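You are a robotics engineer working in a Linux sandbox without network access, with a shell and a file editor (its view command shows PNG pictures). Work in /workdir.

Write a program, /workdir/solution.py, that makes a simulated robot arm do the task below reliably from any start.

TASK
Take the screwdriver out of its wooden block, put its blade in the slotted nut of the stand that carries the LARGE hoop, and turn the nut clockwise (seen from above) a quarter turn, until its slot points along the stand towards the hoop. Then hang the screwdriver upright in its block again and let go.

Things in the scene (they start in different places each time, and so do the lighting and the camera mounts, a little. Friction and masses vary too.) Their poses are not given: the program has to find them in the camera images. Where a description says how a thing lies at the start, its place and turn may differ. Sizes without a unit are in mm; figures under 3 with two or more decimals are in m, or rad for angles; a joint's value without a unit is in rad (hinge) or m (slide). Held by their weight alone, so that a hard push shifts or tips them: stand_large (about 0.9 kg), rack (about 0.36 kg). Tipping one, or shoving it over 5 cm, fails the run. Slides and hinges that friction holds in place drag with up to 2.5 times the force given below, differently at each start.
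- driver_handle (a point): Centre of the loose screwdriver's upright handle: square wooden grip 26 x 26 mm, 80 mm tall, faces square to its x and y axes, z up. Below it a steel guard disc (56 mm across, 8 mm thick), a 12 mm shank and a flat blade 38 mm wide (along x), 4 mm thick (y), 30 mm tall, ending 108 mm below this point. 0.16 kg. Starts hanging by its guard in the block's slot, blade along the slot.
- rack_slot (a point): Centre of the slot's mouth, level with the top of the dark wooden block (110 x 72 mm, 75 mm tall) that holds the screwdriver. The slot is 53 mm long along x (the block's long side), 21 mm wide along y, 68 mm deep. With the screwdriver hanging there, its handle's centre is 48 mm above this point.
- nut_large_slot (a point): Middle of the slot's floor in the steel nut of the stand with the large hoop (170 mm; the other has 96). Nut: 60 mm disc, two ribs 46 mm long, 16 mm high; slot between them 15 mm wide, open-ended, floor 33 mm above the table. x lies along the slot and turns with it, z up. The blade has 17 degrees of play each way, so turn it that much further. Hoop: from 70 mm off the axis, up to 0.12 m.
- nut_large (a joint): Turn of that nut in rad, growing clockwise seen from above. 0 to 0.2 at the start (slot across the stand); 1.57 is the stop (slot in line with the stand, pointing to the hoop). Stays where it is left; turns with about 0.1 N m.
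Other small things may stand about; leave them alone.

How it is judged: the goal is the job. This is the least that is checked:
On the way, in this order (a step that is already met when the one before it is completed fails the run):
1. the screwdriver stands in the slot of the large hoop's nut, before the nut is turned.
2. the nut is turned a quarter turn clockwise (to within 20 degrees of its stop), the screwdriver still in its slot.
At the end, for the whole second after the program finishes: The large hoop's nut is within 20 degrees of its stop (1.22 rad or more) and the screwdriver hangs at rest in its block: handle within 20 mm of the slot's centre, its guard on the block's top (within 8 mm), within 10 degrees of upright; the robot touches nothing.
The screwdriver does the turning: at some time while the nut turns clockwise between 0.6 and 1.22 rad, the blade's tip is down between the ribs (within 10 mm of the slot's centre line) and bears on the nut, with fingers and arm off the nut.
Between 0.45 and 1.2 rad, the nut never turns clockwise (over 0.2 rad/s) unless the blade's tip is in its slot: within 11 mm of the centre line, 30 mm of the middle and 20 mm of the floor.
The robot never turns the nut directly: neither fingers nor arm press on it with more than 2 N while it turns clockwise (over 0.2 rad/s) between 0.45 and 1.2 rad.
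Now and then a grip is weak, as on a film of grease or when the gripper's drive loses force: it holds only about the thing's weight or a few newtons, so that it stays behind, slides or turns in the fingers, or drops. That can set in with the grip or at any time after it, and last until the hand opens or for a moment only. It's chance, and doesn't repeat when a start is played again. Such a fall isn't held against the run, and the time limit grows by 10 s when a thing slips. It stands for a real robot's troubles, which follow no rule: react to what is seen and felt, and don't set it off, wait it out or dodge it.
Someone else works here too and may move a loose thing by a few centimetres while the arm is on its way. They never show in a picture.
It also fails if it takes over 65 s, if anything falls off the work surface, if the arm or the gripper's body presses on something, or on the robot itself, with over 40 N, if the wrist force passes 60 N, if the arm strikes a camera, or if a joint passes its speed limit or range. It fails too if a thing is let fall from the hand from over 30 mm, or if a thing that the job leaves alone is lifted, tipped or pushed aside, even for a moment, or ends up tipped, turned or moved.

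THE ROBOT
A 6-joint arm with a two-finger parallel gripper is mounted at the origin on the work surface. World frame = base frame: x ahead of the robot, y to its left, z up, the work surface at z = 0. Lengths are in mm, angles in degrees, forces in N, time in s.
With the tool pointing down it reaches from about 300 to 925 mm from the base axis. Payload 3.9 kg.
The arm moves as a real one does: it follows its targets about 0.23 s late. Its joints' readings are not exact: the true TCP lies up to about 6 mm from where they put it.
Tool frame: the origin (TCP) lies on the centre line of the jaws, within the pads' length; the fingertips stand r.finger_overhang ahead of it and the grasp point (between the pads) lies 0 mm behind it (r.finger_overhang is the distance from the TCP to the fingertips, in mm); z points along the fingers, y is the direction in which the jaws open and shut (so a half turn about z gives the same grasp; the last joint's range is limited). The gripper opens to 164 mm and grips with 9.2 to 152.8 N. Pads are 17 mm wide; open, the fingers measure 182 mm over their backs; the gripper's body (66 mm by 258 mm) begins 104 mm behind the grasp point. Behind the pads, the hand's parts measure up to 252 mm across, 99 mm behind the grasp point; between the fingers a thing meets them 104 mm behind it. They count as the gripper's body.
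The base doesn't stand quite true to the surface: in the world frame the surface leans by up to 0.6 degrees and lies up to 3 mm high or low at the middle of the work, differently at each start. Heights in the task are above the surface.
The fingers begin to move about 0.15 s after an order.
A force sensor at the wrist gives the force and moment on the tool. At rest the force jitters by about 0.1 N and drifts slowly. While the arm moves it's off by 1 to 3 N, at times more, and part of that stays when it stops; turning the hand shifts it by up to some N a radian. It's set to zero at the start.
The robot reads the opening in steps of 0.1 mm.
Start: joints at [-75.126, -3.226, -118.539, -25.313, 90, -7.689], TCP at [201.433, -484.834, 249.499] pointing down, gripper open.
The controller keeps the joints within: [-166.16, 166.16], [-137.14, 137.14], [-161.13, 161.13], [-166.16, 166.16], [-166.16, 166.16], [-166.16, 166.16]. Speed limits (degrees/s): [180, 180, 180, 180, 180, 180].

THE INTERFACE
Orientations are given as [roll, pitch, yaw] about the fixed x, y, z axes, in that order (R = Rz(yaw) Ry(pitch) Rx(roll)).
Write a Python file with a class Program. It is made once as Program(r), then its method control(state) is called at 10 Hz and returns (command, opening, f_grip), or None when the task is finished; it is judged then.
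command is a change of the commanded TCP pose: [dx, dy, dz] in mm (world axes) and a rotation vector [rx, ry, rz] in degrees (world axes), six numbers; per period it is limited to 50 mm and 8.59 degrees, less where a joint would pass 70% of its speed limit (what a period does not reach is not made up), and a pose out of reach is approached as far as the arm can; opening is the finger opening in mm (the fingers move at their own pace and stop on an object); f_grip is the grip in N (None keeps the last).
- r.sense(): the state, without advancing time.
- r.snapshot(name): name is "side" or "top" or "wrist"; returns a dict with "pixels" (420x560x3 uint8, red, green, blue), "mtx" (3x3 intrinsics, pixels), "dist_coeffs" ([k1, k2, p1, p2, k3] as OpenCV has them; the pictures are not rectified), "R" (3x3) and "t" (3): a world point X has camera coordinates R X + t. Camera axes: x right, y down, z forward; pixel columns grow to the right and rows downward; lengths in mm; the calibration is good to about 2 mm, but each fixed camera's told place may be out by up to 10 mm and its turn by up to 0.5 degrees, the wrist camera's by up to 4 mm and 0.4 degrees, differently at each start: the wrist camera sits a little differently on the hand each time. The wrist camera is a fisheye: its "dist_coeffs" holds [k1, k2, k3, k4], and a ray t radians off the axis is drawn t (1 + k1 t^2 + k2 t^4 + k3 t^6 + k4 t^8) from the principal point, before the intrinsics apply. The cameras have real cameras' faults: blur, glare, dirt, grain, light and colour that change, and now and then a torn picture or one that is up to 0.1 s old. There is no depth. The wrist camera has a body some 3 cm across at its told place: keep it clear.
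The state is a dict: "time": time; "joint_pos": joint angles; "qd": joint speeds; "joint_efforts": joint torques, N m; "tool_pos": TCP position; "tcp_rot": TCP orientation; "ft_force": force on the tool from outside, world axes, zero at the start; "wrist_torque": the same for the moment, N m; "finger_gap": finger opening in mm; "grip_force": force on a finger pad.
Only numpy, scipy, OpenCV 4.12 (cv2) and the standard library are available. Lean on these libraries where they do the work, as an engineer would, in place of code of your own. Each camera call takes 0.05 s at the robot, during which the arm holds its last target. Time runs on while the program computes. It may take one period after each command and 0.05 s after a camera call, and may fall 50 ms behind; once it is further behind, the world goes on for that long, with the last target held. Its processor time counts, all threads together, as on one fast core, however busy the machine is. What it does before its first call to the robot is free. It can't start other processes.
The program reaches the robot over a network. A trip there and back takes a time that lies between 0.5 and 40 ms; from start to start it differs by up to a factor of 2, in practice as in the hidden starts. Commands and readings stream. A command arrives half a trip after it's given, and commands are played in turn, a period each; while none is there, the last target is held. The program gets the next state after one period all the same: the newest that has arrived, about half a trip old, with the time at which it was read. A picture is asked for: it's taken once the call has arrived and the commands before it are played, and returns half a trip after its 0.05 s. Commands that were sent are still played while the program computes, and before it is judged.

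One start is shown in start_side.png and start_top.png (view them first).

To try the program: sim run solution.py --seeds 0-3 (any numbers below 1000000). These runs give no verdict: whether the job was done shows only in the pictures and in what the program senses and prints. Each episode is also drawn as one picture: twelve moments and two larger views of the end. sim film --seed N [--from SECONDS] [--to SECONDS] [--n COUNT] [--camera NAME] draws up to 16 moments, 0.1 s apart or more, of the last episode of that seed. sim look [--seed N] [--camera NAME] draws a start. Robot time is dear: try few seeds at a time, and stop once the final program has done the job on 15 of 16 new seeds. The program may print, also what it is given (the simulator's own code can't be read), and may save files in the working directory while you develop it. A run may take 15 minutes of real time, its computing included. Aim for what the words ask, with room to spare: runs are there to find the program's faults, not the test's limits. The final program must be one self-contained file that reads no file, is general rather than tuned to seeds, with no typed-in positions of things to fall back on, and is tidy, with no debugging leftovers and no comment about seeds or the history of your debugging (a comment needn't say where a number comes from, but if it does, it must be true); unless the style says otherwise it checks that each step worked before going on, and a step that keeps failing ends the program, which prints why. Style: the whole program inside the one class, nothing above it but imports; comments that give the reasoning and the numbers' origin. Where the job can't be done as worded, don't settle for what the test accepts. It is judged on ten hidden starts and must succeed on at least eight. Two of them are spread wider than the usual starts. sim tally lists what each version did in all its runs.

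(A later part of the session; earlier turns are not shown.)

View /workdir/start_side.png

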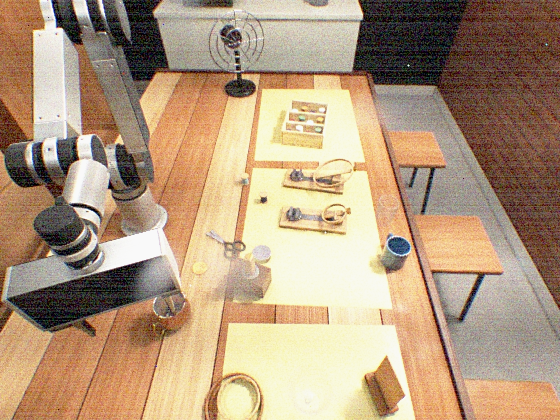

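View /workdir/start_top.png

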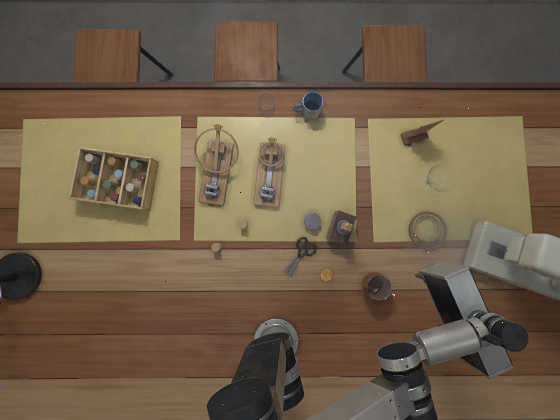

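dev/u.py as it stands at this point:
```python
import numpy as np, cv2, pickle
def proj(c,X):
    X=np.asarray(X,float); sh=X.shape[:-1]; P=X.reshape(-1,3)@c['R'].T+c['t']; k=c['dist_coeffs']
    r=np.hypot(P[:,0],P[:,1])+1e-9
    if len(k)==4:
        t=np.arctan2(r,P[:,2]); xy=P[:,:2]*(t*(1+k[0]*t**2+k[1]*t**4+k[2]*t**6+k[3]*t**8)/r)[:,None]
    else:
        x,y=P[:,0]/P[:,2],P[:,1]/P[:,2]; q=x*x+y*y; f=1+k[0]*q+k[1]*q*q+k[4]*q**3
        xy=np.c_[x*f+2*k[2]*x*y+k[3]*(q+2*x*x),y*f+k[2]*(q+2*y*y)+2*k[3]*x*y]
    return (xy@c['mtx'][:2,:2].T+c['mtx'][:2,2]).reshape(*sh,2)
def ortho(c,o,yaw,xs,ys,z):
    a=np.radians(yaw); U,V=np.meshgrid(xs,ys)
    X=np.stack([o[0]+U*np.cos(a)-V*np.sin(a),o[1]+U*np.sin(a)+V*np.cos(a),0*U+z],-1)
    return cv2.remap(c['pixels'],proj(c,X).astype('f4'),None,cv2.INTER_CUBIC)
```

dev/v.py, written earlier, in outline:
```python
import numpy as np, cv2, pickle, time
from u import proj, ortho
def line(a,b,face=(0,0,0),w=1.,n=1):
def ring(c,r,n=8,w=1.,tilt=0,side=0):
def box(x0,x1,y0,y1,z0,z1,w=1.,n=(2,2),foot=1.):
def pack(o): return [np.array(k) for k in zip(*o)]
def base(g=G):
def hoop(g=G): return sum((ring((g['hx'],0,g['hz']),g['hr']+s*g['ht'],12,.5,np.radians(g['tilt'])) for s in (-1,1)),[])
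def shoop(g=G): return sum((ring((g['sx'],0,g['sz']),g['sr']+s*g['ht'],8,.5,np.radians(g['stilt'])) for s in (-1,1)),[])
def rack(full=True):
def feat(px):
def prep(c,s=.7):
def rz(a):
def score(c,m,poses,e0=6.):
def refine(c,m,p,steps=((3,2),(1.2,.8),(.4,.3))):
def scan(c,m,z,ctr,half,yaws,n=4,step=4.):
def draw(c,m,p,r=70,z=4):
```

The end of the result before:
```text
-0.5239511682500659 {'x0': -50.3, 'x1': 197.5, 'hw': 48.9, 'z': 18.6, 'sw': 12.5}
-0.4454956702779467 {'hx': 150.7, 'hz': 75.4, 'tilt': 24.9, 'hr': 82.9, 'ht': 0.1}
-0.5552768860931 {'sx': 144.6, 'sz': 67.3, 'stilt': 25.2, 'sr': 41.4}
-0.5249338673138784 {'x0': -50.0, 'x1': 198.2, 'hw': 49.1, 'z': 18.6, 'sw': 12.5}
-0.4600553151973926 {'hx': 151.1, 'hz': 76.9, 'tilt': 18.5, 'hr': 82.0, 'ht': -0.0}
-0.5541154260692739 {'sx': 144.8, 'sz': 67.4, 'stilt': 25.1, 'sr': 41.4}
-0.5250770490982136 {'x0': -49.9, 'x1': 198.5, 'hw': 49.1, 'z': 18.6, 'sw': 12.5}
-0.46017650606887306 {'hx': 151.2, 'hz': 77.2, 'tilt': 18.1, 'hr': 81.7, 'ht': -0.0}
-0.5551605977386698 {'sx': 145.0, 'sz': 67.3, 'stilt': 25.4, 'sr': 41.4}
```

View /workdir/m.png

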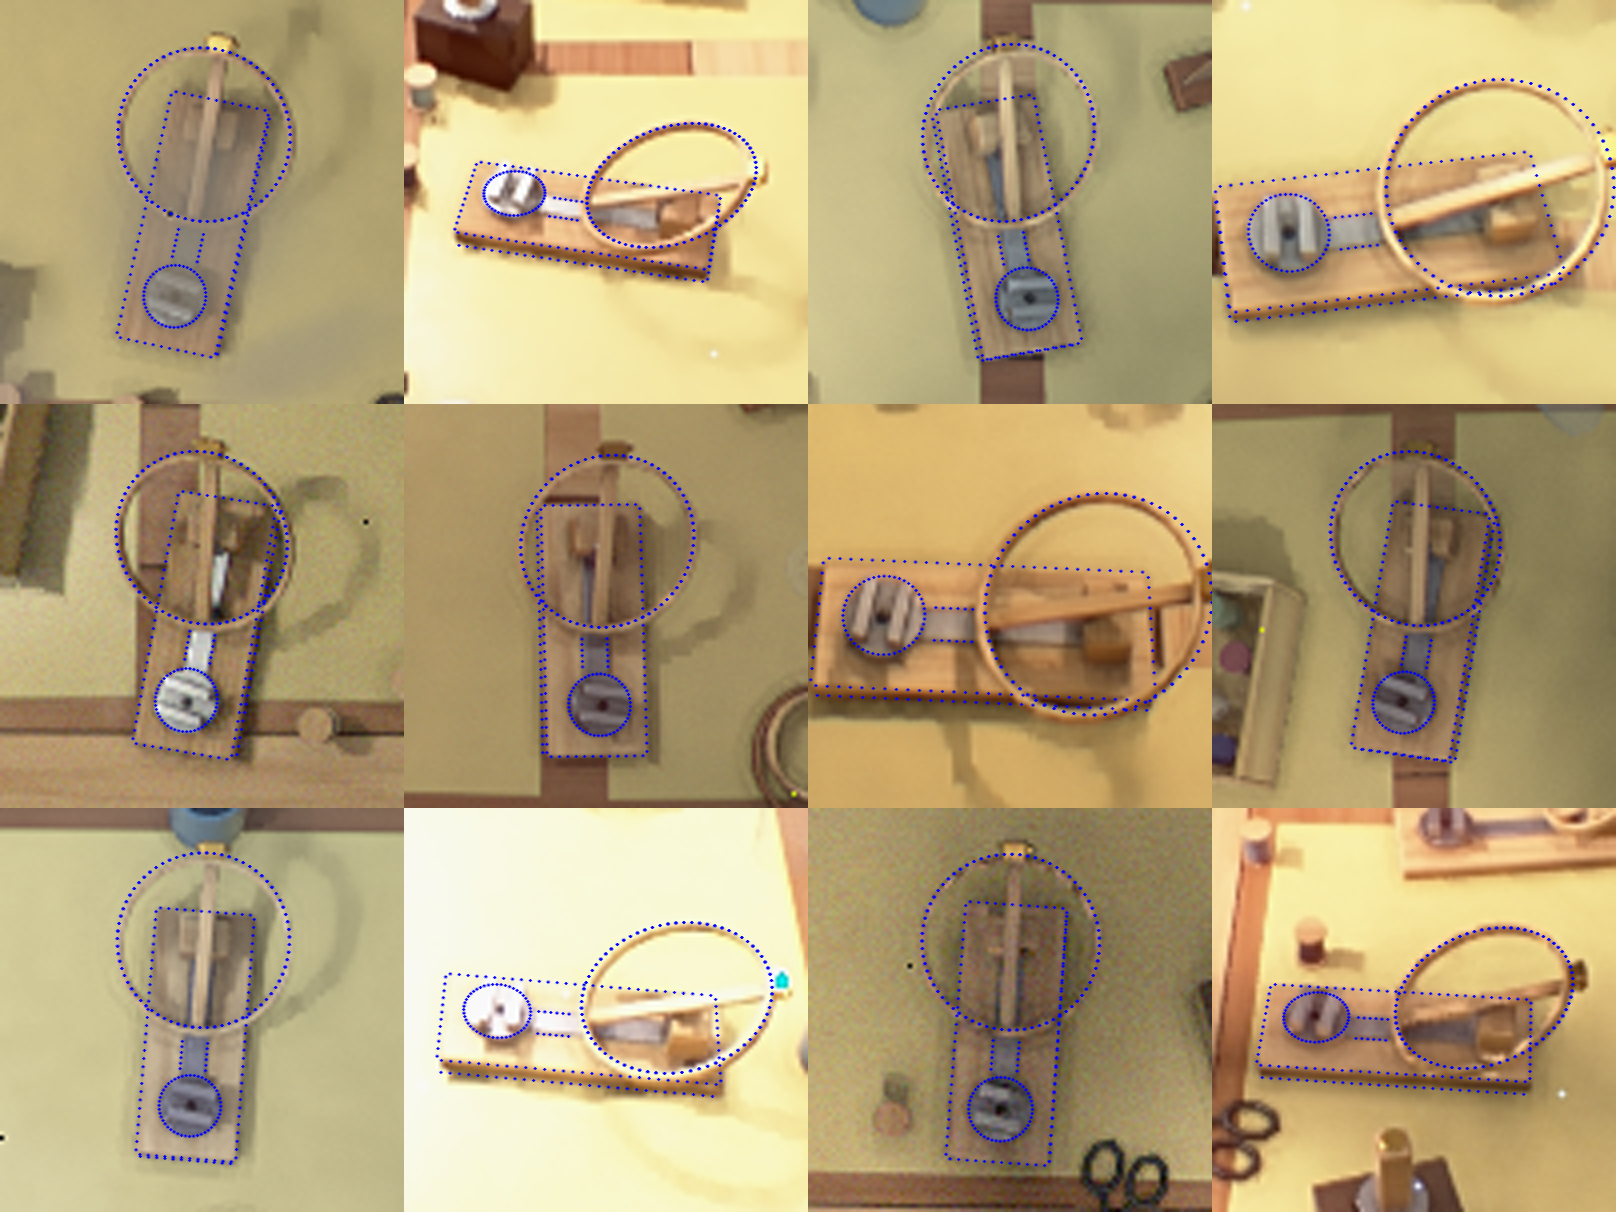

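```bash
cd /workdir; sed -i "s/^G=.*/G=dict(x0=-50,x1=198,hw=49,z=18.5,sw=12.5,hx=147,hz=74,tilt=25,hr=82,ht=4,dz=33,sx=146,sz=68,stilt=25,sr=45)/" dev/v.py
cat > dev/gather_body.py <<'E'
from scipy.spatial.transform import Rotation as Rot
class Program:
    def __init__(s,r):
        s.r=r; s.g=None; s.log=[]; s.sts=[]; s.op=80; s.tag=''
    def control(s,st):
        s.st=st
        if s.g is None:
            s.p=np.r_[st['tool_pos'],st['tcp_rot'][2]]; s.g=s.run()
        o=next(s.g,None); s.sts.append((s.tag,s.p.copy(),st))
        if o is None: pickle.dump((s.log,s.sts),open(f'data/g_{s.seed}.pkl','wb'))
        return o
    def step(s,q):
        d=q-s.p; s.p=q.copy(); return np.r_[d[:3],0,0,d[3]],s.op,50
    def wait(s,n):
        for k in range(n): yield s.step(s.p)
    def go(s,q,w=6):
        q=np.array(q,float); cyl=lambda p:np.r_[np.hypot(p[0],p[1]),np.arctan2(p[1],p[0]),p[2:]]; a,b=cyl(s.p),cyl(q)
        n=int(max(np.linalg.norm((q-s.p)[:3])/25,abs(q[3]-s.p[3])/5.5,np.sqrt(np.linalg.norm((q-s.p)[:3]))*.6,3))+1
        for u in np.arange(1,n+1)/n:
            c=a+(b-a)*u*u*(3-2*u); yield s.step(np.r_[c[0]*np.cos(c[1]),c[0]*np.sin(c[1]),c[2:]])
        yield from s.wait(w)
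    def snap(s,tag,n,k=2):
        L=[s.r.snapshot(n) for _ in range(k)]; s.log.append((tag,n,s.r.sense(),L)); return med(L)
    def look(s,tag,m,p,yaw,z):
        yield from s.go(np.r_[p[:2]-rz(yaw)[:2,0]*68,z,yaw]); c=s.snap(tag,'wrist')
        q,v=max((refine(c,m,p+[i,j,0,0]) for i in(-10,0,10) for j in (-10,0,10)),key=lambda a:a[1]); print(tag,yaw,q.round(1),round(v,2)); return q
    def down(s,z):
        f0=s.st['ft_force'][2]
        while s.p[2]>z and s.st['ft_force'][2]-f0<3: yield s.step(s.p-[0,0,1.5,0])
        print('touch',s.st['tool_pos'],s.p)
    def run(s):
        t=s.r.snapshot('top')['t']
        s.seed=[k for k in KNOWN if np.allclose(pickle.load(open(f'data/still_{k}.pkl','rb'))['top'][0]['t'],t)][0]
        st,rk=(np.array([a[0],a[1],0,a[2]],float) for a in KNOWN[s.seed]); B,Rk,Re=pack(base()),pack(rack()),pack(rack(False))
        y=rk[3]
        a=yield from s.look('rack',Rk,rk,y+90,190); b=yield from s.look('rack',Rk,a,y-90,190); rk=(a+b)/2
        e=rz(-y-90)[:2,:2]@(a-rk)[:2]; print('e',e)
        c=yield from s.look('rack',Rk,rk,y,190); print(c[:2]-rz(y)[:2,:2]@e,rk)
        yield from s.go([*rk[:2],190,rk[3]],0); yield from s.go([*rk[:2],108,rk[3]],4); s.snap('pre','wrist')
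        s.tag='close'; s.op=0; yield from s.wait(12); s.snap('held','wrist')
        s.tag='lift'; yield from s.go([*rk[:2],235,rk[3]]); s.snap('held','wrist'); s.snap('held','side'); s.tag=''
        yield from s.look('empty',Re,rk,rk[3],215)
        yield from s.go(s.p+[0,0,20,0],0)
        y=st[3]+84
        a=yield from s.look('nut',B,st,y,235); a=yield from s.look('nut',B,a,y,185)
        a[:2]-=rz(y)[:2,:2]@e; y=a[3]+84
        yield from s.go([*a[:2],158,y]); s.snap('hover','side'); s.snap('hover','wrist')
        s.tag='down'; yield from s.down(115); z=s.st['tool_pos'][2]; yield from s.go(np.r_[s.p[:2],z+2.5,y]); s.snap('in','side')
        s.tag='turn'
        while s.p[3]>a[3]-22: yield s.step(s.p-[0,0,0,3])
        yield from s.wait(5); s.tag='back'
        yield from s.go(s.p+[0,0,0,20],2); yield from s.go(s.p+[0,0,60,0],0)
        yield from s.look('turned',B,a,a[3],185); s.snap('turned','side')
        yield from s.go(s.p+[0,0,50,0],0); yield from s.look('empty',Re,rk,rk[3],235); yield from s.go([*rk[:2],235,rk[3]],2);yield from s.go([*rk[:2],185,rk[3]])
        s.tag='hang'; yield from s.down(100); s.op=80; yield from s.wait(8); yield from s.go(s.p+[0,0,100,0])
KNOWN={0:((483,116,-11),(440,335,-25)),1:((562,-350,10),(435,385,2)),2:((388,321,-9),(523,-57,-17)),6:((444,26,-3),(518,-202,16)),7:((663,-34,-6),(434,312,-10)),9:((548,42,6),(592,215,-20))}
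E
(cat dev/u.py; grep -v '^from u' dev/v.py; cat dev/gather_body.py) > dev/gather.py; time sim run dev/gather.py --seeds 1
```

```text
seed 1: ran (45.19 s, 0.61 s of it while the program computed)
  peaks (forces smoothed over 0.04 s; joint_speed as a share of its limit): {'wrist_N': 28.88, 'joint_speed': 0.48}
  printed:
    rack 92.0 [434.6 385.4   0.    2.2] 0.58
    rack -88.0 [439.4 389.8   0.    2.5] 0.55
    e [-2.11490103  2.47531688]
    rack 2.0 [434.6 390.4   0.    2. ] 0.61
    [436.8 388. ] [437.   387.6    0.     2.35]
    empty 2.3499999999999996 [433.6 391.    0.    2.6] 0.56
    nut 94.0 [ 570.  -358.6    0.    10.8] 0.45
    nut 94.0 [ 569.2 -358.2    0.    10.5] 0.44
    touch [ 571.5957764  -356.34433298  118.46682785] [ 571.52175909 -355.91758139  114.5          94.5       ]
    turned 10.5 [ 569.5 -352.9    0.    10.5] 0.48
    empty 2.3499999999999996 [433.8 391.4   0.    2.8] 0.54
    touch [437.71144665 387.64420494 176.41016235] [437.   387.6  171.5    2.35]
seed 1 drawn, picture: /workdir/pics/film_15_1.png
1 run

real	1m37.210s
user	0m0.048s
sys	0m0.018s
```

```bash
cd /workdir; cat > dev/show.py <<'E'
from v import *
import sys
from scipy.spatial.transform import Rotation as Rot
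np.set_printoptions(precision=2,suppress=True,linewidth=200)
L,S=pickle.load(open(f'data/g_{sys.argv[1]}.pkl','rb')); w=[]
for tag,n,st,cs in L:
    c=med(cs)
    if n=='wrist':
        R=Rot.from_euler('xyz',st['tcp_rot'],degrees=True).as_matrix(); print(tag,R.T@(c['eye']-st['tool_pos'])); o=(280,180); r=60
    else: o=proj(c,st['tool_pos']-[0,0,70]); r=60
    im=cv2.resize(cv2.getRectSubPix(c['pixels'],(2*r,2*r),tuple(map(float,o))),(400,400),interpolation=cv2.INTER_CUBIC)[...,::-1].copy()
    cv2.putText(im,tag,(5,20),0,.7,(255,0,0),2); w.append(im)
w+=[w[0]*0]*(-len(w)%4)
cv2.imwrite('m.png',np.vstack([np.hstack(w[i:i+4]) for i in range(0,len(w),4)]))
if len(sys.argv)>2:
  for tag,p,st in S:
    if tag: print(tag,'%.1f'%st['time'],p,st['tool_pos'],'%.1f'%st['tcp_rot'][2],st['ft_force'],st['wrist_torque']*10,st['finger_gap'],round(st['grip_force'],1))
E
python3 dev/show.py 1 x | awk '!/^(back|hang)/ || NR%3==0'
```

View /workdir/m.png

```text
rack [  68.15    3.88 -222.47]
rack [  68.18    3.83 -222.46]
rack [  68.18    3.81 -222.49]
pre [  68.22    3.81 -222.68]
held [  68.19    3.86 -222.48]
held [  68.2     3.83 -222.36]
empty [  68.24    3.86 -222.47]
nut [  68.22    3.86 -222.46]
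nut [  68.19    3.86 -222.53]
hover [  68.15    3.83 -222.49]
turned [  68.25    3.83 -222.48]
empty [  68.21    3.86 -222.48]
close 12.5 [437.   387.6  108.     2.35] [437.43 387.43 110.01] 2.4 [0.14 0.98 0.48] [ 0.41 -0.07  0.27] 80.04 0.0
close 12.7 [437.   387.6  108.     2.35] [437.27 387.31 109.03] 2.4 [0.08 0.99 0.68] [ 0.35 -0.02  0.1 ] 80.04 0.0
close 12.8 [437.   387.6  108.     2.35] [437.21 387.28 108.85] 2.4 [0.28 1.17 0.44] [ 0.52 -0.07  0.24] 77.52000000000001 0.0
close 12.9 [437.   387.6  108.     2.35] [437.18 387.27 108.78] 2.4 [0.3  1.13 0.48] [ 0.4  -0.01  0.17] 65.04 0.0
close 13.0 [437.   387.6  108.     2.35] [437.14 387.26 108.71] 2.4 [0.25 1.09 0.5 ] [ 0.36 -0.    0.13] 50.4 0.0
close 13.1 [437.   387.6  108.     2.35] [437.1  387.24 108.66] 2.4 [0.27 1.11 0.58] [0.36 0.   0.21] 35.52 0.0
close 13.2 [437.   387.6  108.     2.35] [437.17 387.23 108.69] 2.4 [-0.13  0.94  1.36] [0.53 1.28 0.31] 25.8 49.4
close 13.3 [437.   387.6  108.     2.35] [437.14 387.24 108.67] 2.4 [-0.05  1.26  1.2 ] [0.86 1.   0.27] 25.8 49.4
close 13.4 [437.   387.6  108.     2.35] [437.17 387.23 108.69] 2.4 [0.47 0.99 0.62] [ 0.63 -0.52  0.28] 25.92 15.8
close 13.5 [437.   387.6  108.     2.35] [437.14 387.22 108.66] 2.4 [0.54 1.31 0.35] [ 1.02 -0.57  0.05] 26.04 3.1
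close 13.6 [437.   387.6  108.     2.35] [437.17 387.23 108.67] 2.4 [0.51 1.26 0.29] [ 0.94 -0.56  0.24] 26.04 3.0
close 13.7 [437.   387.6  108.     2.35] [437.16 387.21 108.66] 2.4 [0.55 1.2  0.37] [ 0.94 -0.51  0.08] 26.04 3.0
lift 13.8 [437.   387.6  115.03   2.35] [437.13 387.24 108.68] 2.4 [0.47 1.23 0.21] [ 1.04 -0.43  0.28] 26.04 3.0
lift 14.1 [437.   387.6  133.18   2.35] [437.14 387.21 108.63] 2.4 [0.4  1.02 0.66] [ 0.47 -0.32  0.06] 26.04 3.0
lift 14.2 [437.   387.6  157.99   2.35] [436.21 386.58 109.5 ] 2.4 [ 0.48  1.09 -1.09] [1.24 0.17 0.25] 26.04 3.0
lift 14.3 [437.   387.6  185.01   2.35] [436.1  386.49 117.4 ] 2.4 [ 0.13  0.13 -1.46] [-0.19 -0.02  0.25] 26.04 3.0
lift 14.4 [437.   387.6  209.82   2.35] [436.56 386.82 132.83] 2.4 [-0.16  0.57 -1.11] [0.04 0.07 0.24] 26.04 3.0
lift 14.5 [437.   387.6  227.97   2.35] [437.14 387.21 153.96] 2.4 [ 0.13  2.51 -1.35] [-0.07 -0.1   0.22] 26.04 3.0
lift 14.6 [437.   387.6  235.     2.35] [437.61 387.56 177.74] 2.4 [-0.13  1.76 -0.75] [0.66 0.04 0.09] 23.76 0.0
lift 14.7 [437.   387.6  235.     2.35] [437.9  387.74 200.4 ] 2.4 [0.92 0.9  1.42] [ 0.47  0.1  -0.  ] 3.3600000000000003 0.0
lift 14.8 [437.   387.6  235.     2.35] [437.84 387.71 217.71] 2.4 [0.64 1.22 1.09] [ 0.63 -0.    0.11] 0.48000000000000004 0.0
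lift 14.9 [437.   387.6  235.     2.35] [437.49 387.44 227.47] 2.4 [0.2  0.71 1.6 ] [0.4  0.15 0.24] 0.48000000000000004 0.0
lift 15.0 [437.   387.6  235.     2.35] [437.12 387.2  231.74] 2.4 [0.14 0.7  0.72] [ 0.41 -0.05  0.11] 0.48000000000000004 0.0
lift 15.1 [437.   387.6  235.     2.35] [436.97 387.07 233.6 ] 2.4 [0.37 0.78 0.26] [0.36 0.22 0.09] 0.48000000000000004 0.0
lift 15.2 [437.   387.6  235.     2.35] [436.93 387.07 234.49] 2.4 [0.17 0.52 0.06] [0.35 0.01 0.18] 0.48000000000000004 0.0
down 23.9 [ 571.52 -355.92  156.5    94.5 ] [ 571.61 -356.6   158.66] 94.5 [-0.38  1.33  0.04] [0.36 0.14 0.09] 0.48000000000000004 0.0
down 24.2 [ 571.52 -355.92  155.     94.5 ] [ 571.6  -356.39  158.61] 94.5 [-0.38  1.23  0.01] [ 0.41 -0.03  0.02] 0.48000000000000004 0.0
down 24.3 [ 571.52 -355.92  153.5    94.5 ] [ 571.68 -356.39  158.58] 94.5 [-0.29  1.08  0.02] [0.45 0.13 0.1 ] 0.48000000000000004 0.0
down 24.4 [ 571.52 -355.92  152.     94.5 ] [ 571.83 -356.48  158.13] 94.5 [-0.37  1.28  0.28] [ 0.39 -0.    0.11] 0.48000000000000004 0.0
down 24.5 [ 571.52 -355.92  150.5    94.5 ] [ 571.74 -356.38  156.55] 94.5 [-0.17  1.21 -0.29] [0.4  0.08 0.03] 0.48000000000000004 0.0
down 24.6 [ 571.52 -355.92  149.     94.5 ] [ 571.66 -356.37  154.86] 94.5 [-0.24  1.45 -0.22] [0.4  0.02 0.02] 0.48000000000000004 0.0
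down 24.7 [ 571.52 -355.92  147.5    94.5 ] [ 571.65 -356.35  153.18] 94.5 [-0.13  1.63 -0.15] [ 0.41 -0.03  0.06] 0.48000000000000004 0.0
down 24.8 [ 571.52 -355.92  146.     94.5 ] [ 571.61 -356.34  151.59] 94.5 [-0.63  1.42  0.1 ] [ 0.47 -0.02  0.15] 0.48000000000000004 0.0
down 24.9 [ 571.52 -355.92  144.5    94.5 ] [ 571.63 -356.33  150.02] 94.5 [-0.21  1.44 -0.13] [0.29 0.01 0.28] 0.48000000000000004 0.0
down 25.0 [ 571.52 -355.92  143.     94.5 ] [ 571.64 -356.33  148.52] 94.5 [-0.29  1.31  0.18] [ 0.32 -0.04  0.05] 0.48000000000000004 0.0
down 25.1 [ 571.52 -355.92  141.5    94.5 ] [ 571.64 -356.3   146.99] 94.5 [0.04 1.47 0.44] [0.43 0.05 0.19] 0.48000000000000004 0.0
down 25.2 [ 571.52 -355.92  140.     94.5 ] [ 571.6  -356.34  145.49] 94.5 [-0.43  1.36  0.47] [ 0.36 -0.14  0.14] 0.48000000000000004 0.0
down 25.3 [ 571.52 -355.92  138.5    94.5 ] [ 571.62 -356.36  144.04] 94.5 [-0.43  1.54  0.17] [0.29 0.06 0.23] 0.48000000000000004 0.0
down 25.4 [ 571.52 -355.92  137.     94.5 ] [ 571.63 -356.3   142.49] 94.5 [-0.55  1.26  0.23] [0.39 0.   0.02] 0.48000000000000004 0.0
down 25.5 [ 571.52 -355.92  135.5    94.5 ] [ 571.62 -356.31  140.98] 94.5 [-0.38  1.23 -0.36] [ 0.29 -0.    0.09] 0.48000000000000004 0.0
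down 25.6 [ 571.52 -355.92  134.     94.5 ] [ 571.63 -356.35  139.5 ] 94.5 [-0.31  1.21  0.04] [ 0.43 -0.05  0.07] 0.48000000000000004 0.0
down 25.7 [ 571.52 -355.92  132.5    94.5 ] [ 571.63 -356.32  137.96] 94.5 [-0.18  1.17 -0.07] [0.39 0.07 0.06] 0.48000000000000004 0.0
down 25.8 [ 571.52 -355.92  131.     94.5 ] [ 571.62 -356.32  136.49] 94.5 [-0.08  1.64  0.24] [0.45 0.01 0.03] 0.48000000000000004 0.0
down 25.9 [ 571.52 -355.92  129.5    94.5 ] [ 571.63 -356.32  134.99] 94.5 [-0.3   1.49  0.2 ] [0.43 0.   0.07] 0.48000000000000004 0.0
down 26.0 [ 571.52 -355.92  128.     94.5 ] [ 571.63 -356.36  133.52] 94.5 [-0.11  1.17  0.19] [0.35 0.06 0.04] 0.48000000000000004 0.0
down 26.1 [ 571.52 -355.92  126.5    94.5 ] [ 571.63 -356.35  132.01] 94.5 [-0.55  0.85 -0.25] [0.38 0.02 0.16] 0.48000000000000004 0.0
down 26.2 [ 571.52 -355.92  125.     94.5 ] [ 571.63 -356.29  130.48] 94.5 [-0.13  1.37 -0.2 ] [0.34 0.05 0.16] 0.48000000000000004 0.0
down 26.3 [ 571.52 -355.92  123.5    94.5 ] [ 571.65 -356.36  129.04] 94.5 [-0.13  1.5  -0.15] [ 0.34 -0.07  0.14] 0.48000000000000004 0.0
down 26.4 [ 571.52 -355.92  122.     94.5 ] [ 571.61 -356.33  127.48] 94.5 [-0.47  1.27 -0.1 ] [0.4  0.05 0.13] 0.48000000000000004 0.0
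down 26.5 [ 571.52 -355.92  120.5    94.5 ] [ 571.61 -356.33  125.97] 94.5 [-0.61  1.09 -0.23] [0.21 0.02 0.15] 0.48000000000000004 0.0
down 26.6 [ 571.52 -355.92  119.     94.5 ] [ 571.64 -356.33  124.48] 94.5 [-0.39  1.33  0.3 ] [ 0.4  -0.04  0.07] 0.48000000000000004 0.0
down 26.7 [ 571.52 -355.92  117.5    94.5 ] [ 571.62 -356.31  122.97] 94.5 [-0.62  1.08  0.34] [0.39 0.04 0.1 ] 0.48000000000000004 0.0
down 26.8 [ 571.52 -355.92  116.     94.5 ] [ 571.63 -356.33  121.52] 94.5 [-0.76  1.17  0.34] [0.43 0.08 0.24] 0.48000000000000004 0.0
down 26.9 [ 571.52 -355.92  114.5    94.5 ] [ 571.63 -356.31  119.97] 94.5 [-0.61  1.46  0.21] [0.29 0.05 0.1 ] 0.48000000000000004 0.0
down 27.0 [ 571.52 -355.92  115.51   94.5 ] [ 571.6  -356.34  118.47] 94.5 [-0.55  1.58  0.36] [ 0.34 -0.03  0.28] 0.48000000000000004 0.0
down 27.1 [ 571.52 -355.92  117.73   94.5 ] [ 571.61 -356.34  117.02] 94.5 [-0.35  1.05 -0.09] [0.39 0.02 0.07] 0.48000000000000004 0.0
down 27.2 [ 571.52 -355.92  119.96   94.5 ] [ 571.54 -356.25  116.23] 94.5 [-0.42  1.26 -0.27] [ 0.32 -0.02  0.09] 0.48000000000000004 0.0
down 27.3 [ 571.52 -355.92  120.97   94.5 ] [ 571.51 -356.28  116.25] 94.5 [-0.15  1.   -0.1 ] [-0.03 -0.11  0.12] 0.48000000000000004 0.0
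down 27.4 [ 571.52 -355.92  120.97   94.5 ] [ 570.95 -355.77  116.78] 94.5 [-0.86  1.65 -0.59] [0.56 0.22 0.08] 0.48000000000000004 0.0
down 27.5 [ 571.52 -355.92  120.97   94.5 ] [ 571.11 -355.91  118.67] 94.5 [-0.25  1.2   0.23] [0.41 0.05 0.08] 0.48000000000000004 0.0
down 27.6 [ 571.52 -355.92  120.97   94.5 ] [ 571.36 -356.13  120.18] 94.5 [-0.26  1.28 -0.11] [ 0.31 -0.03  0.12] 0.48000000000000004 0.0
down 27.7 [ 571.52 -355.92  120.97   94.5 ] [ 571.45 -356.23  120.91] 94.5 [-0.61  1.3   0.34] [ 0.33 -0.08  0.13] 0.48000000000000004 0.0
down 27.8 [ 571.52 -355.92  120.97   94.5 ] [ 571.55 -356.24  121.24] 94.5 [-0.5   1.46  0.24] [ 0.54 -0.    0.14] 0.48000000000000004 0.0
down 27.9 [ 571.52 -355.92  120.97   94.5 ] [ 571.57 -356.28  121.39] 94.5 [-0.4   1.54  0.1 ] [0.4  0.01 0.17] 0.48000000000000004 0.0
turn 28.0 [ 571.52 -355.92  120.97   91.5 ] [ 571.59 -356.28  121.5 ] 94.5 [-0.39  1.51  0.1 ] [ 0.4  -0.    0.17] 0.48000000000000004 0.0
turn 28.3 [ 571.52 -355.92  120.97   88.5 ] [ 571.61 -356.3   121.54] 94.5 [-0.5   1.34  0.15] [0.4  0.02 0.08] 0.48000000000000004 0.0
turn 28.4 [ 571.52 -355.92  120.97   85.5 ] [ 571.61 -356.32  121.56] 93.5 [ 0.12  1.02 -0.02] [ 0.26 -0.    0.14] 0.48000000000000004 0.0
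turn 28.5 [ 571.52 -355.92  120.97   82.5 ] [ 571.59 -356.31  121.53] 91.5 [-0.3   1.17  0.19] [0.48 0.16 0.08] 0.48000000000000004 0.0
turn 28.6 [ 571.52 -355.92  120.97   79.5 ] [ 571.61 -356.32  121.59] 89.0 [-0.31  0.81  0.12] [0.43 0.03 0.06] 0.48000000000000004 0.0
turn 28.7 [ 571.52 -355.92  120.97   76.5 ] [ 571.61 -356.3   121.56] 86.2 [-0.28  1.19  0.07] [0.26 0.09 0.11] 0.48000000000000004 0.0
turn 28.8 [ 571.52 -355.92  120.97   73.5 ] [ 571.62 -356.3   121.59] 83.3 [-0.26  1.38  0.28] [ 0.38 -0.01  0.07] 0.48000000000000004 0.0
turn 28.9 [ 571.52 -355.92  120.97   70.5 ] [ 571.62 -356.29  121.57] 80.3 [-0.2   1.55  0.45] [0.38 0.04 0.24] 0.48000000000000004 0.0
turn 29.0 [ 571.52 -355.92  120.97   67.5 ] [ 571.63 -356.3   121.57] 77.3 [-0.13  1.09 -0.04] [ 0.34 -0.04  0.16] 0.48000000000000004 0.0
turn 29.1 [ 571.52 -355.92  120.97   64.5 ] [ 571.63 -356.28  121.56] 74.3 [ 0.24  1.43 -0.41] [0.37 0.06 0.12] 0.48000000000000004 0.0
turn 29.2 [ 571.52 -355.92  120.97   61.5 ] [ 571.63 -356.32  121.57] 71.3 [-0.16  1.74 -0.31] [0.25 0.04 0.17] 0.48000000000000004 0.0
turn 29.3 [ 571.52 -355.92  120.97   58.5 ] [ 571.6  -356.31  121.57] 68.3 [-0.45  1.71 -0.33] [ 0.53 -0.05  0.18] 0.48000000000000004 0.0
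turn 29.4 [ 571.52 -355.92  120.97   55.5 ] [ 571.62 -356.35  121.58] 65.3 [0.14 1.36 0.18] [ 0.4  -0.2   0.15] 0.48000000000000004 0.0
turn 29.5 [ 571.52 -355.92  120.97   52.5 ] [ 571.63 -356.31  121.6 ] 62.3 [0.04 1.41 0.14] [0.41 0.01 0.05] 0.48000000000000004 0.0
turn 29.6 [ 571.52 -355.92  120.97   49.5 ] [ 571.6  -356.34  121.58] 59.3 [ 0.78  1.46 -0.01] [ 0.27 -0.19  0.26] 0.48000000000000004 0.0
turn 29.7 [ 571.52 -355.92  120.97   46.5 ] [ 571.61 -356.31  121.56] 56.3 [ 0.6   1.42 -0.24] [ 0.32 -0.09  0.19] 0.48000000000000004 0.0
turn 29.8 [ 571.52 -355.92  120.97   43.5 ] [ 571.61 -356.32  121.56] 53.3 [-0.41  1.29 -0.04] [0.35 0.04 0.2 ] 0.48000000000000004 0.0
turn 29.9 [ 571.52 -355.92  120.97   40.5 ] [ 571.61 -356.28  121.54] 50.3 [0.52 1.49 0.48] [ 0.28 -0.06  0.09] 0.48000000000000004 0.0
turn 30.0 [ 571.52 -355.92  120.97   37.5 ] [ 571.62 -356.3   121.54] 47.3 [ 0.71  1.54 -0.17] [ 0.4  -0.05  0.17] 0.48000000000000004 0.0
turn 30.1 [ 571.52 -355.92  120.97   34.5 ] [ 571.62 -356.36  121.59] 44.3 [0.13 1.29 0.56] [ 0.3  -0.1   0.19] 0.48000000000000004 0.0
turn 30.2 [ 571.52 -355.92  120.97   31.5 ] [ 571.59 -356.3   121.54] 41.3 [-0.38  1.24  0.03] [ 0.31 -0.08  0.29] 0.48000000000000004 0.0
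turn 30.3 [ 571.52 -355.92  120.97   28.5 ] [ 571.6  -356.33  121.55] 38.3 [0.08 1.53 0.05] [ 0.46 -0.04  0.2 ] 0.48000000000000004 0.0
turn 30.4 [ 571.52 -355.92  120.97   25.5 ] [ 571.62 -356.31  121.56] 35.3 [0.8  1.46 0.1 ] [ 0.29 -0.16  0.2 ] 0.48000000000000004 0.0
turn 30.5 [ 571.52 -355.92  120.97   22.5 ] [ 571.61 -356.29  121.57] 32.3 [ 0.82  1.18 -0.38] [ 0.44 -0.    0.26] 0.48000000000000004 0.0
turn 30.6 [ 571.52 -355.92  120.97   19.5 ] [ 571.62 -356.31  121.55] 29.3 [0.54 1.38 0.11] [ 0.34 -0.08  0.25] 0.48000000000000004 0.0
turn 30.7 [ 571.52 -355.92  120.97   16.5 ] [ 571.64 -356.31  121.6 ] 26.3 [0.09 1.36 0.12] [ 0.38 -0.08  0.25] 0.48000000000000004 0.0
turn 30.8 [ 571.52 -355.92  120.97   13.5 ] [ 571.62 -356.29  121.55] 23.3 [-0.31  1.3  -0.28] [ 0.35 -0.04  0.12] 0.48000000000000004 0.0
turn 30.9 [ 571.52 -355.92  120.97   10.5 ] [ 571.6  -356.27  121.53] 20.3 [0.06 0.82 0.21] [ 0.25 -0.06  0.27] 0.48000000000000004 0.0
turn 31.0 [ 571.52 -355.92  120.97    7.5 ] [ 571.59 -356.3   121.55] 17.3 [ 0.7   0.9  -0.41] [ 0.28 -0.11  0.16] 0.48000000000000004 0.0
turn 31.1 [ 571.52 -355.92  120.97    4.5 ] [ 571.62 -356.33  121.6 ] 14.3 [ 0.16  1.18 -0.27] [ 0.32 -0.01  0.19] 0.48000000000000004 0.0
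turn 31.2 [ 571.52 -355.92  120.97    1.5 ] [ 571.62 -356.28  121.56] 11.3 [-0.05  0.94 -0.36] [ 0.27 -0.06  0.11] 0.48000000000000004 0.0
turn 31.3 [ 571.52 -355.92  120.97   -1.5 ] [ 571.62 -356.32  121.57] 8.3 [0.43 1.08 0.35] [ 0.29 -0.06  0.1 ] 0.48000000000000004 0.0
turn 31.4 [ 571.52 -355.92  120.97   -4.5 ] [ 571.62 -356.31  121.56] 5.3 [0.34 0.87 0.65] [ 0.37 -0.01  0.17] 0.48000000000000004 0.0
turn 31.5 [ 571.52 -355.92  120.97   -7.5 ] [ 571.61 -356.31  121.55] 2.3 [0.28 0.81 0.37] [ 0.3  -0.14  0.18] 0.48000000000000004 0.0
turn 31.6 [ 571.52 -355.92  120.97  -10.5 ] [ 571.63 -356.29  121.56] -0.7 [0.48 1.02 0.51] [ 0.24 -0.21  0.09] 0.48000000000000004 0.0
turn 31.7 [ 571.52 -355.92  120.97  -13.5 ] [ 571.6  -356.35  121.55] -3.7 [ 0.74  0.6  -0.3 ] [0.34 0.03 0.18] 0.48000000000000004 0.0
turn 31.8 [ 571.52 -355.92  120.97  -13.5 ] [ 571.61 -356.32  121.58] -6.7 [0.38 0.76 0.19] [ 0.37 -0.15  0.11] 0.48000000000000004 0.0
turn 31.9 [ 571.52 -355.92  120.97  -13.5 ] [ 571.61 -356.32  121.57] -9.6 [0.03 0.48 0.33] [ 0.21 -0.21 -0.01] 0.48000000000000004 0.0
turn 32.0 [ 571.52 -355.92  120.97  -13.5 ] [ 571.59 -356.33  121.54] -11.7 [ 0.35  1.13 -0.13] [ 0.14 -0.15  0.15] 0.48000000000000004 0.0
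turn 32.1 [ 571.52 -355.92  120.97  -13.5 ] [ 571.6  -356.32  121.53] -12.7 [0.55 0.77 0.05] [ 0.27 -0.13  0.01] 0.48000000000000004 0.0
turn 32.2 [ 571.52 -355.92  120.97  -13.5 ] [ 571.59 -356.34  121.55] -13.2 [ 0.33  0.67 -0.06] [ 0.34 -0.16  0.1 ] 0.48000000000000004 0.0
back 32.5 [ 571.52 -355.92  120.97    3.38] [ 571.61 -356.29  121.57] -12.4 [0.15 1.02 0.38] [ 0.26 -0.15 -0.01] 0.48000000000000004 0.0
back 32.8 [ 571.52 -355.92  120.97    6.5 ] [ 571.61 -356.32  121.57] 0.7 [-0.48  1.04  0.81] [ 0.35 -0.12  0.29] 0.48000000000000004 0.0
back 33.1 [ 571.52 -355.92  159.85    6.5 ] [ 571.44 -356.18  123.46] 6.0 [-0.28  0.68 -0.89] [ 0.23 -0.26  0.16] 0.48000000000000004 0.0
back 33.4 [ 564.52 -357.57  181.39    6.92] [ 572.05 -356.63  156.82] 6.5 [0.1  0.76 0.2 ] [ 0.34 -0.08  0.23] 0.48000000000000004 0.0
back 33.7 [ 511.56 -367.39  184.58   10.08] [ 562.88 -358.61  180.96] 7.2 [2.25 2.16 1.13] [ 0.49 -1.73  0.32] 0.48000000000000004 0.0
back 34.0 [ 504.66 -368.31  185.     10.5 ] [ 519.45 -366.56  185.01] 9.6 [-0.73 -0.14 -0.09] [-0.09  1.37  0.09] 0.48000000000000004 0.0
back 34.3 [ 504.66 -368.31  185.     10.5 ] [ 506.04 -368.43  185.56] 10.4 [0.03 0.85 0.51] [0.17 0.04 0.1 ] 0.48000000000000004 0.0
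back 34.9 [ 504.66 -368.31  202.6    10.5 ] [ 504.83 -368.65  185.65] 10.5 [ 0.37  0.64 -0.11] [ 0.12 -0.08  0.1 ] 0.48000000000000004 0.0
back 35.2 [ 504.66 -368.31  235.     10.5 ] [ 504.61 -368.58  202.57] 10.5 [ 0.17 -0.46 -0.29] [ 0.23 -0.26  0.12] 0.48000000000000004 0.0
back 35.5 [ 516.21 -347.65  235.     10.29] [ 505.06 -368.58  231.01] 10.5 [-0.09  0.48  1.41] [-0.56  0.44  0.3 ] 0.48000000000000004 0.0
back 35.8 [ 543.39 -289.72  235.      9.7 ] [ 516.68 -348.85  236.11] 10.3 [ 0.27 -0.3   0.67] [-0.99  0.2   0.24] 0.48000000000000004 0.0
back 36.1 [ 571.9  -200.68  235.      8.84] [ 542.02 -293.66  235.71] 9.7 [ 0.46 -0.26 -0.73] [-0.59 -0.09  0.13] 0.48000000000000004 0.0
back 36.4 [587.44 -89.54 235.     7.78] [ 570.39 -207.93  235.81] 8.9 [ 0.97 -1.16  0.48] [-0.41 -0.53  0.21] 0.48000000000000004 0.0
back 36.7 [580.37  30.89 235.     6.62] [587.11 -99.19 235.86] 7.9 [0.3  0.59 0.89] [ 0.05 -0.73  0.1 ] 0.48000000000000004 0.0
back 37.0 [548.87 146.14 235.     5.45] [582.18  20.1  235.91] 6.8 [-0.07  1.37  1.57] [ 0.49 -0.77  0.08] 0.48000000000000004 0.0
back 37.3 [499.28 243.79 235.     4.35] [552.9  135.59 235.9 ] 5.6 [-0.41  2.13  0.99] [ 1.   -0.45  0.13] 0.48000000000000004 0.0
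back 37.6 [443.76 316.54 235.     3.41] [505.02 234.56 235.94] 4.5 [0.61 3.5  0.14] [ 1.1  -0.37  0.24] 0.48000000000000004 0.0
back 37.9 [396.57 362.62 235.     2.72] [450.02 309.25 235.87] 3.6 [0.81 0.52 0.34] [1.21 0.42 0.07] 0.48000000000000004 0.0
back 38.2 [370.94 383.39 235.     2.37] [402.2  357.44 235.91] 2.9 [-0.75  1.93 -0.22] [1.25 0.67 0.12] 0.48000000000000004 0.0
back 38.5 [369.06 384.81 235.     2.35] [374.99 379.96 235.73] 2.5 [-0.36  2.23  0.06] [1.09 0.95 0.21] 0.48000000000000004 0.0
back 38.8 [369.06 384.81 235.     2.35] [369.73 383.95 235.62] 2.3 [0.55 1.   0.71] [0.47 0.01 0.09] 0.48000000000000004 0.0
back 39.2 [392.62 386.75 235.     2.35] [369.26 384.32 235.62] 2.3 [0.54 1.1  0.53] [0.52 0.07 0.29] 0.48000000000000004 0.0
back 39.5 [437.   387.6  235.     2.35] [392.09 386.66 235.91] 2.4 [-0.6   2.02 -0.02] [0.48 0.7  0.23] 0.48000000000000004 0.0
back 39.8 [437.   387.6  229.8    2.35] [430.55 387.23 235.59] 2.3 [1.15 1.08 0.2 ] [ 0.27 -1.    0.19] 0.48000000000000004 0.0
back 40.1 [437.   387.6  190.2    2.35] [437.41 387.86 229.31] 2.4 [-0.19  0.21  1.13] [ 0.54 -0.13  0.16] 0.48000000000000004 0.0
back 40.4 [437.   387.6  185.     2.35] [437.26 387.46 196.41] 2.4 [ 0.41  1.09 -0.23] [ 0.49 -0.09  0.17] 0.48000000000000004 0.0
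back 40.7 [437.   387.6  185.     2.35] [437.21 387.36 186.7 ] 2.4 [0.55 0.74 0.2 ] [ 0.46 -0.02  0.15] 0.48000000000000004 0.0
hang 41.0 [437.   387.6  182.     2.35] [437.16 387.3  185.79] 2.4 [0.62 0.94 0.58] [ 0.38 -0.03  0.21] 0.48000000000000004 0.0
hang 41.3 [437.   387.6  177.5    2.35] [437.07 387.26 182.87] 2.4 [0.77 1.19 0.73] [0.39 0.02 0.19] 0.48000000000000004 0.0
hang 41.6 [437.   387.6  173.     2.35] [437.1  387.27 178.49] 2.4 [0.14 0.72 0.55] [ 0.38 -0.    0.35] 0.48000000000000004 0.0
hang 41.9 [437.   387.6  171.5    2.35] [438.57 388.28 176.34] 2.4 [-3.53 -2.   20.08] [-6.28 11.12  0.08] 0.48000000000000004 10.3
hang 42.2 [437.   387.6  171.5    2.35] [440.47 388.65 176.65] 2.3 [-0.51 -2.05 28.27] [-2.55  2.58  0.18] 30.000000000000004 13.7
hang 42.5 [437.   387.6  171.5    2.35] [440.36 389.53 176.95] 2.3 [-0.12  0.9  23.73] [9.94 1.18 0.18] 74.52 11.3
hang 42.8 [437.   387.6  210.86   2.35] [439.46 389.06 177.04] 2.3 [ 1.16  0.47 16.09] [ 7.54 -1.39 -0.21] 80.04 7.8
hang 43.1 [437.   387.6  265.96   2.35] [436.8  386.9  206.74] 2.3 [ 0.37 -0.22 -0.63] [0.48 0.02 0.01] 80.04 0.0
hang 43.4 [437.   387.6  271.5    2.35] [437.36 387.31 256.85] 2.3 [-0.16  0.8   2.28] [ 0.44 -0.07  0.1 ] 80.04 0.0
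hang 43.7 [437.   387.6  271.5    2.35] [437.04 386.98 270.19] 2.3 [0.42 0.41 0.33] [0.42 0.06 0.25] 80.04 0.0
```

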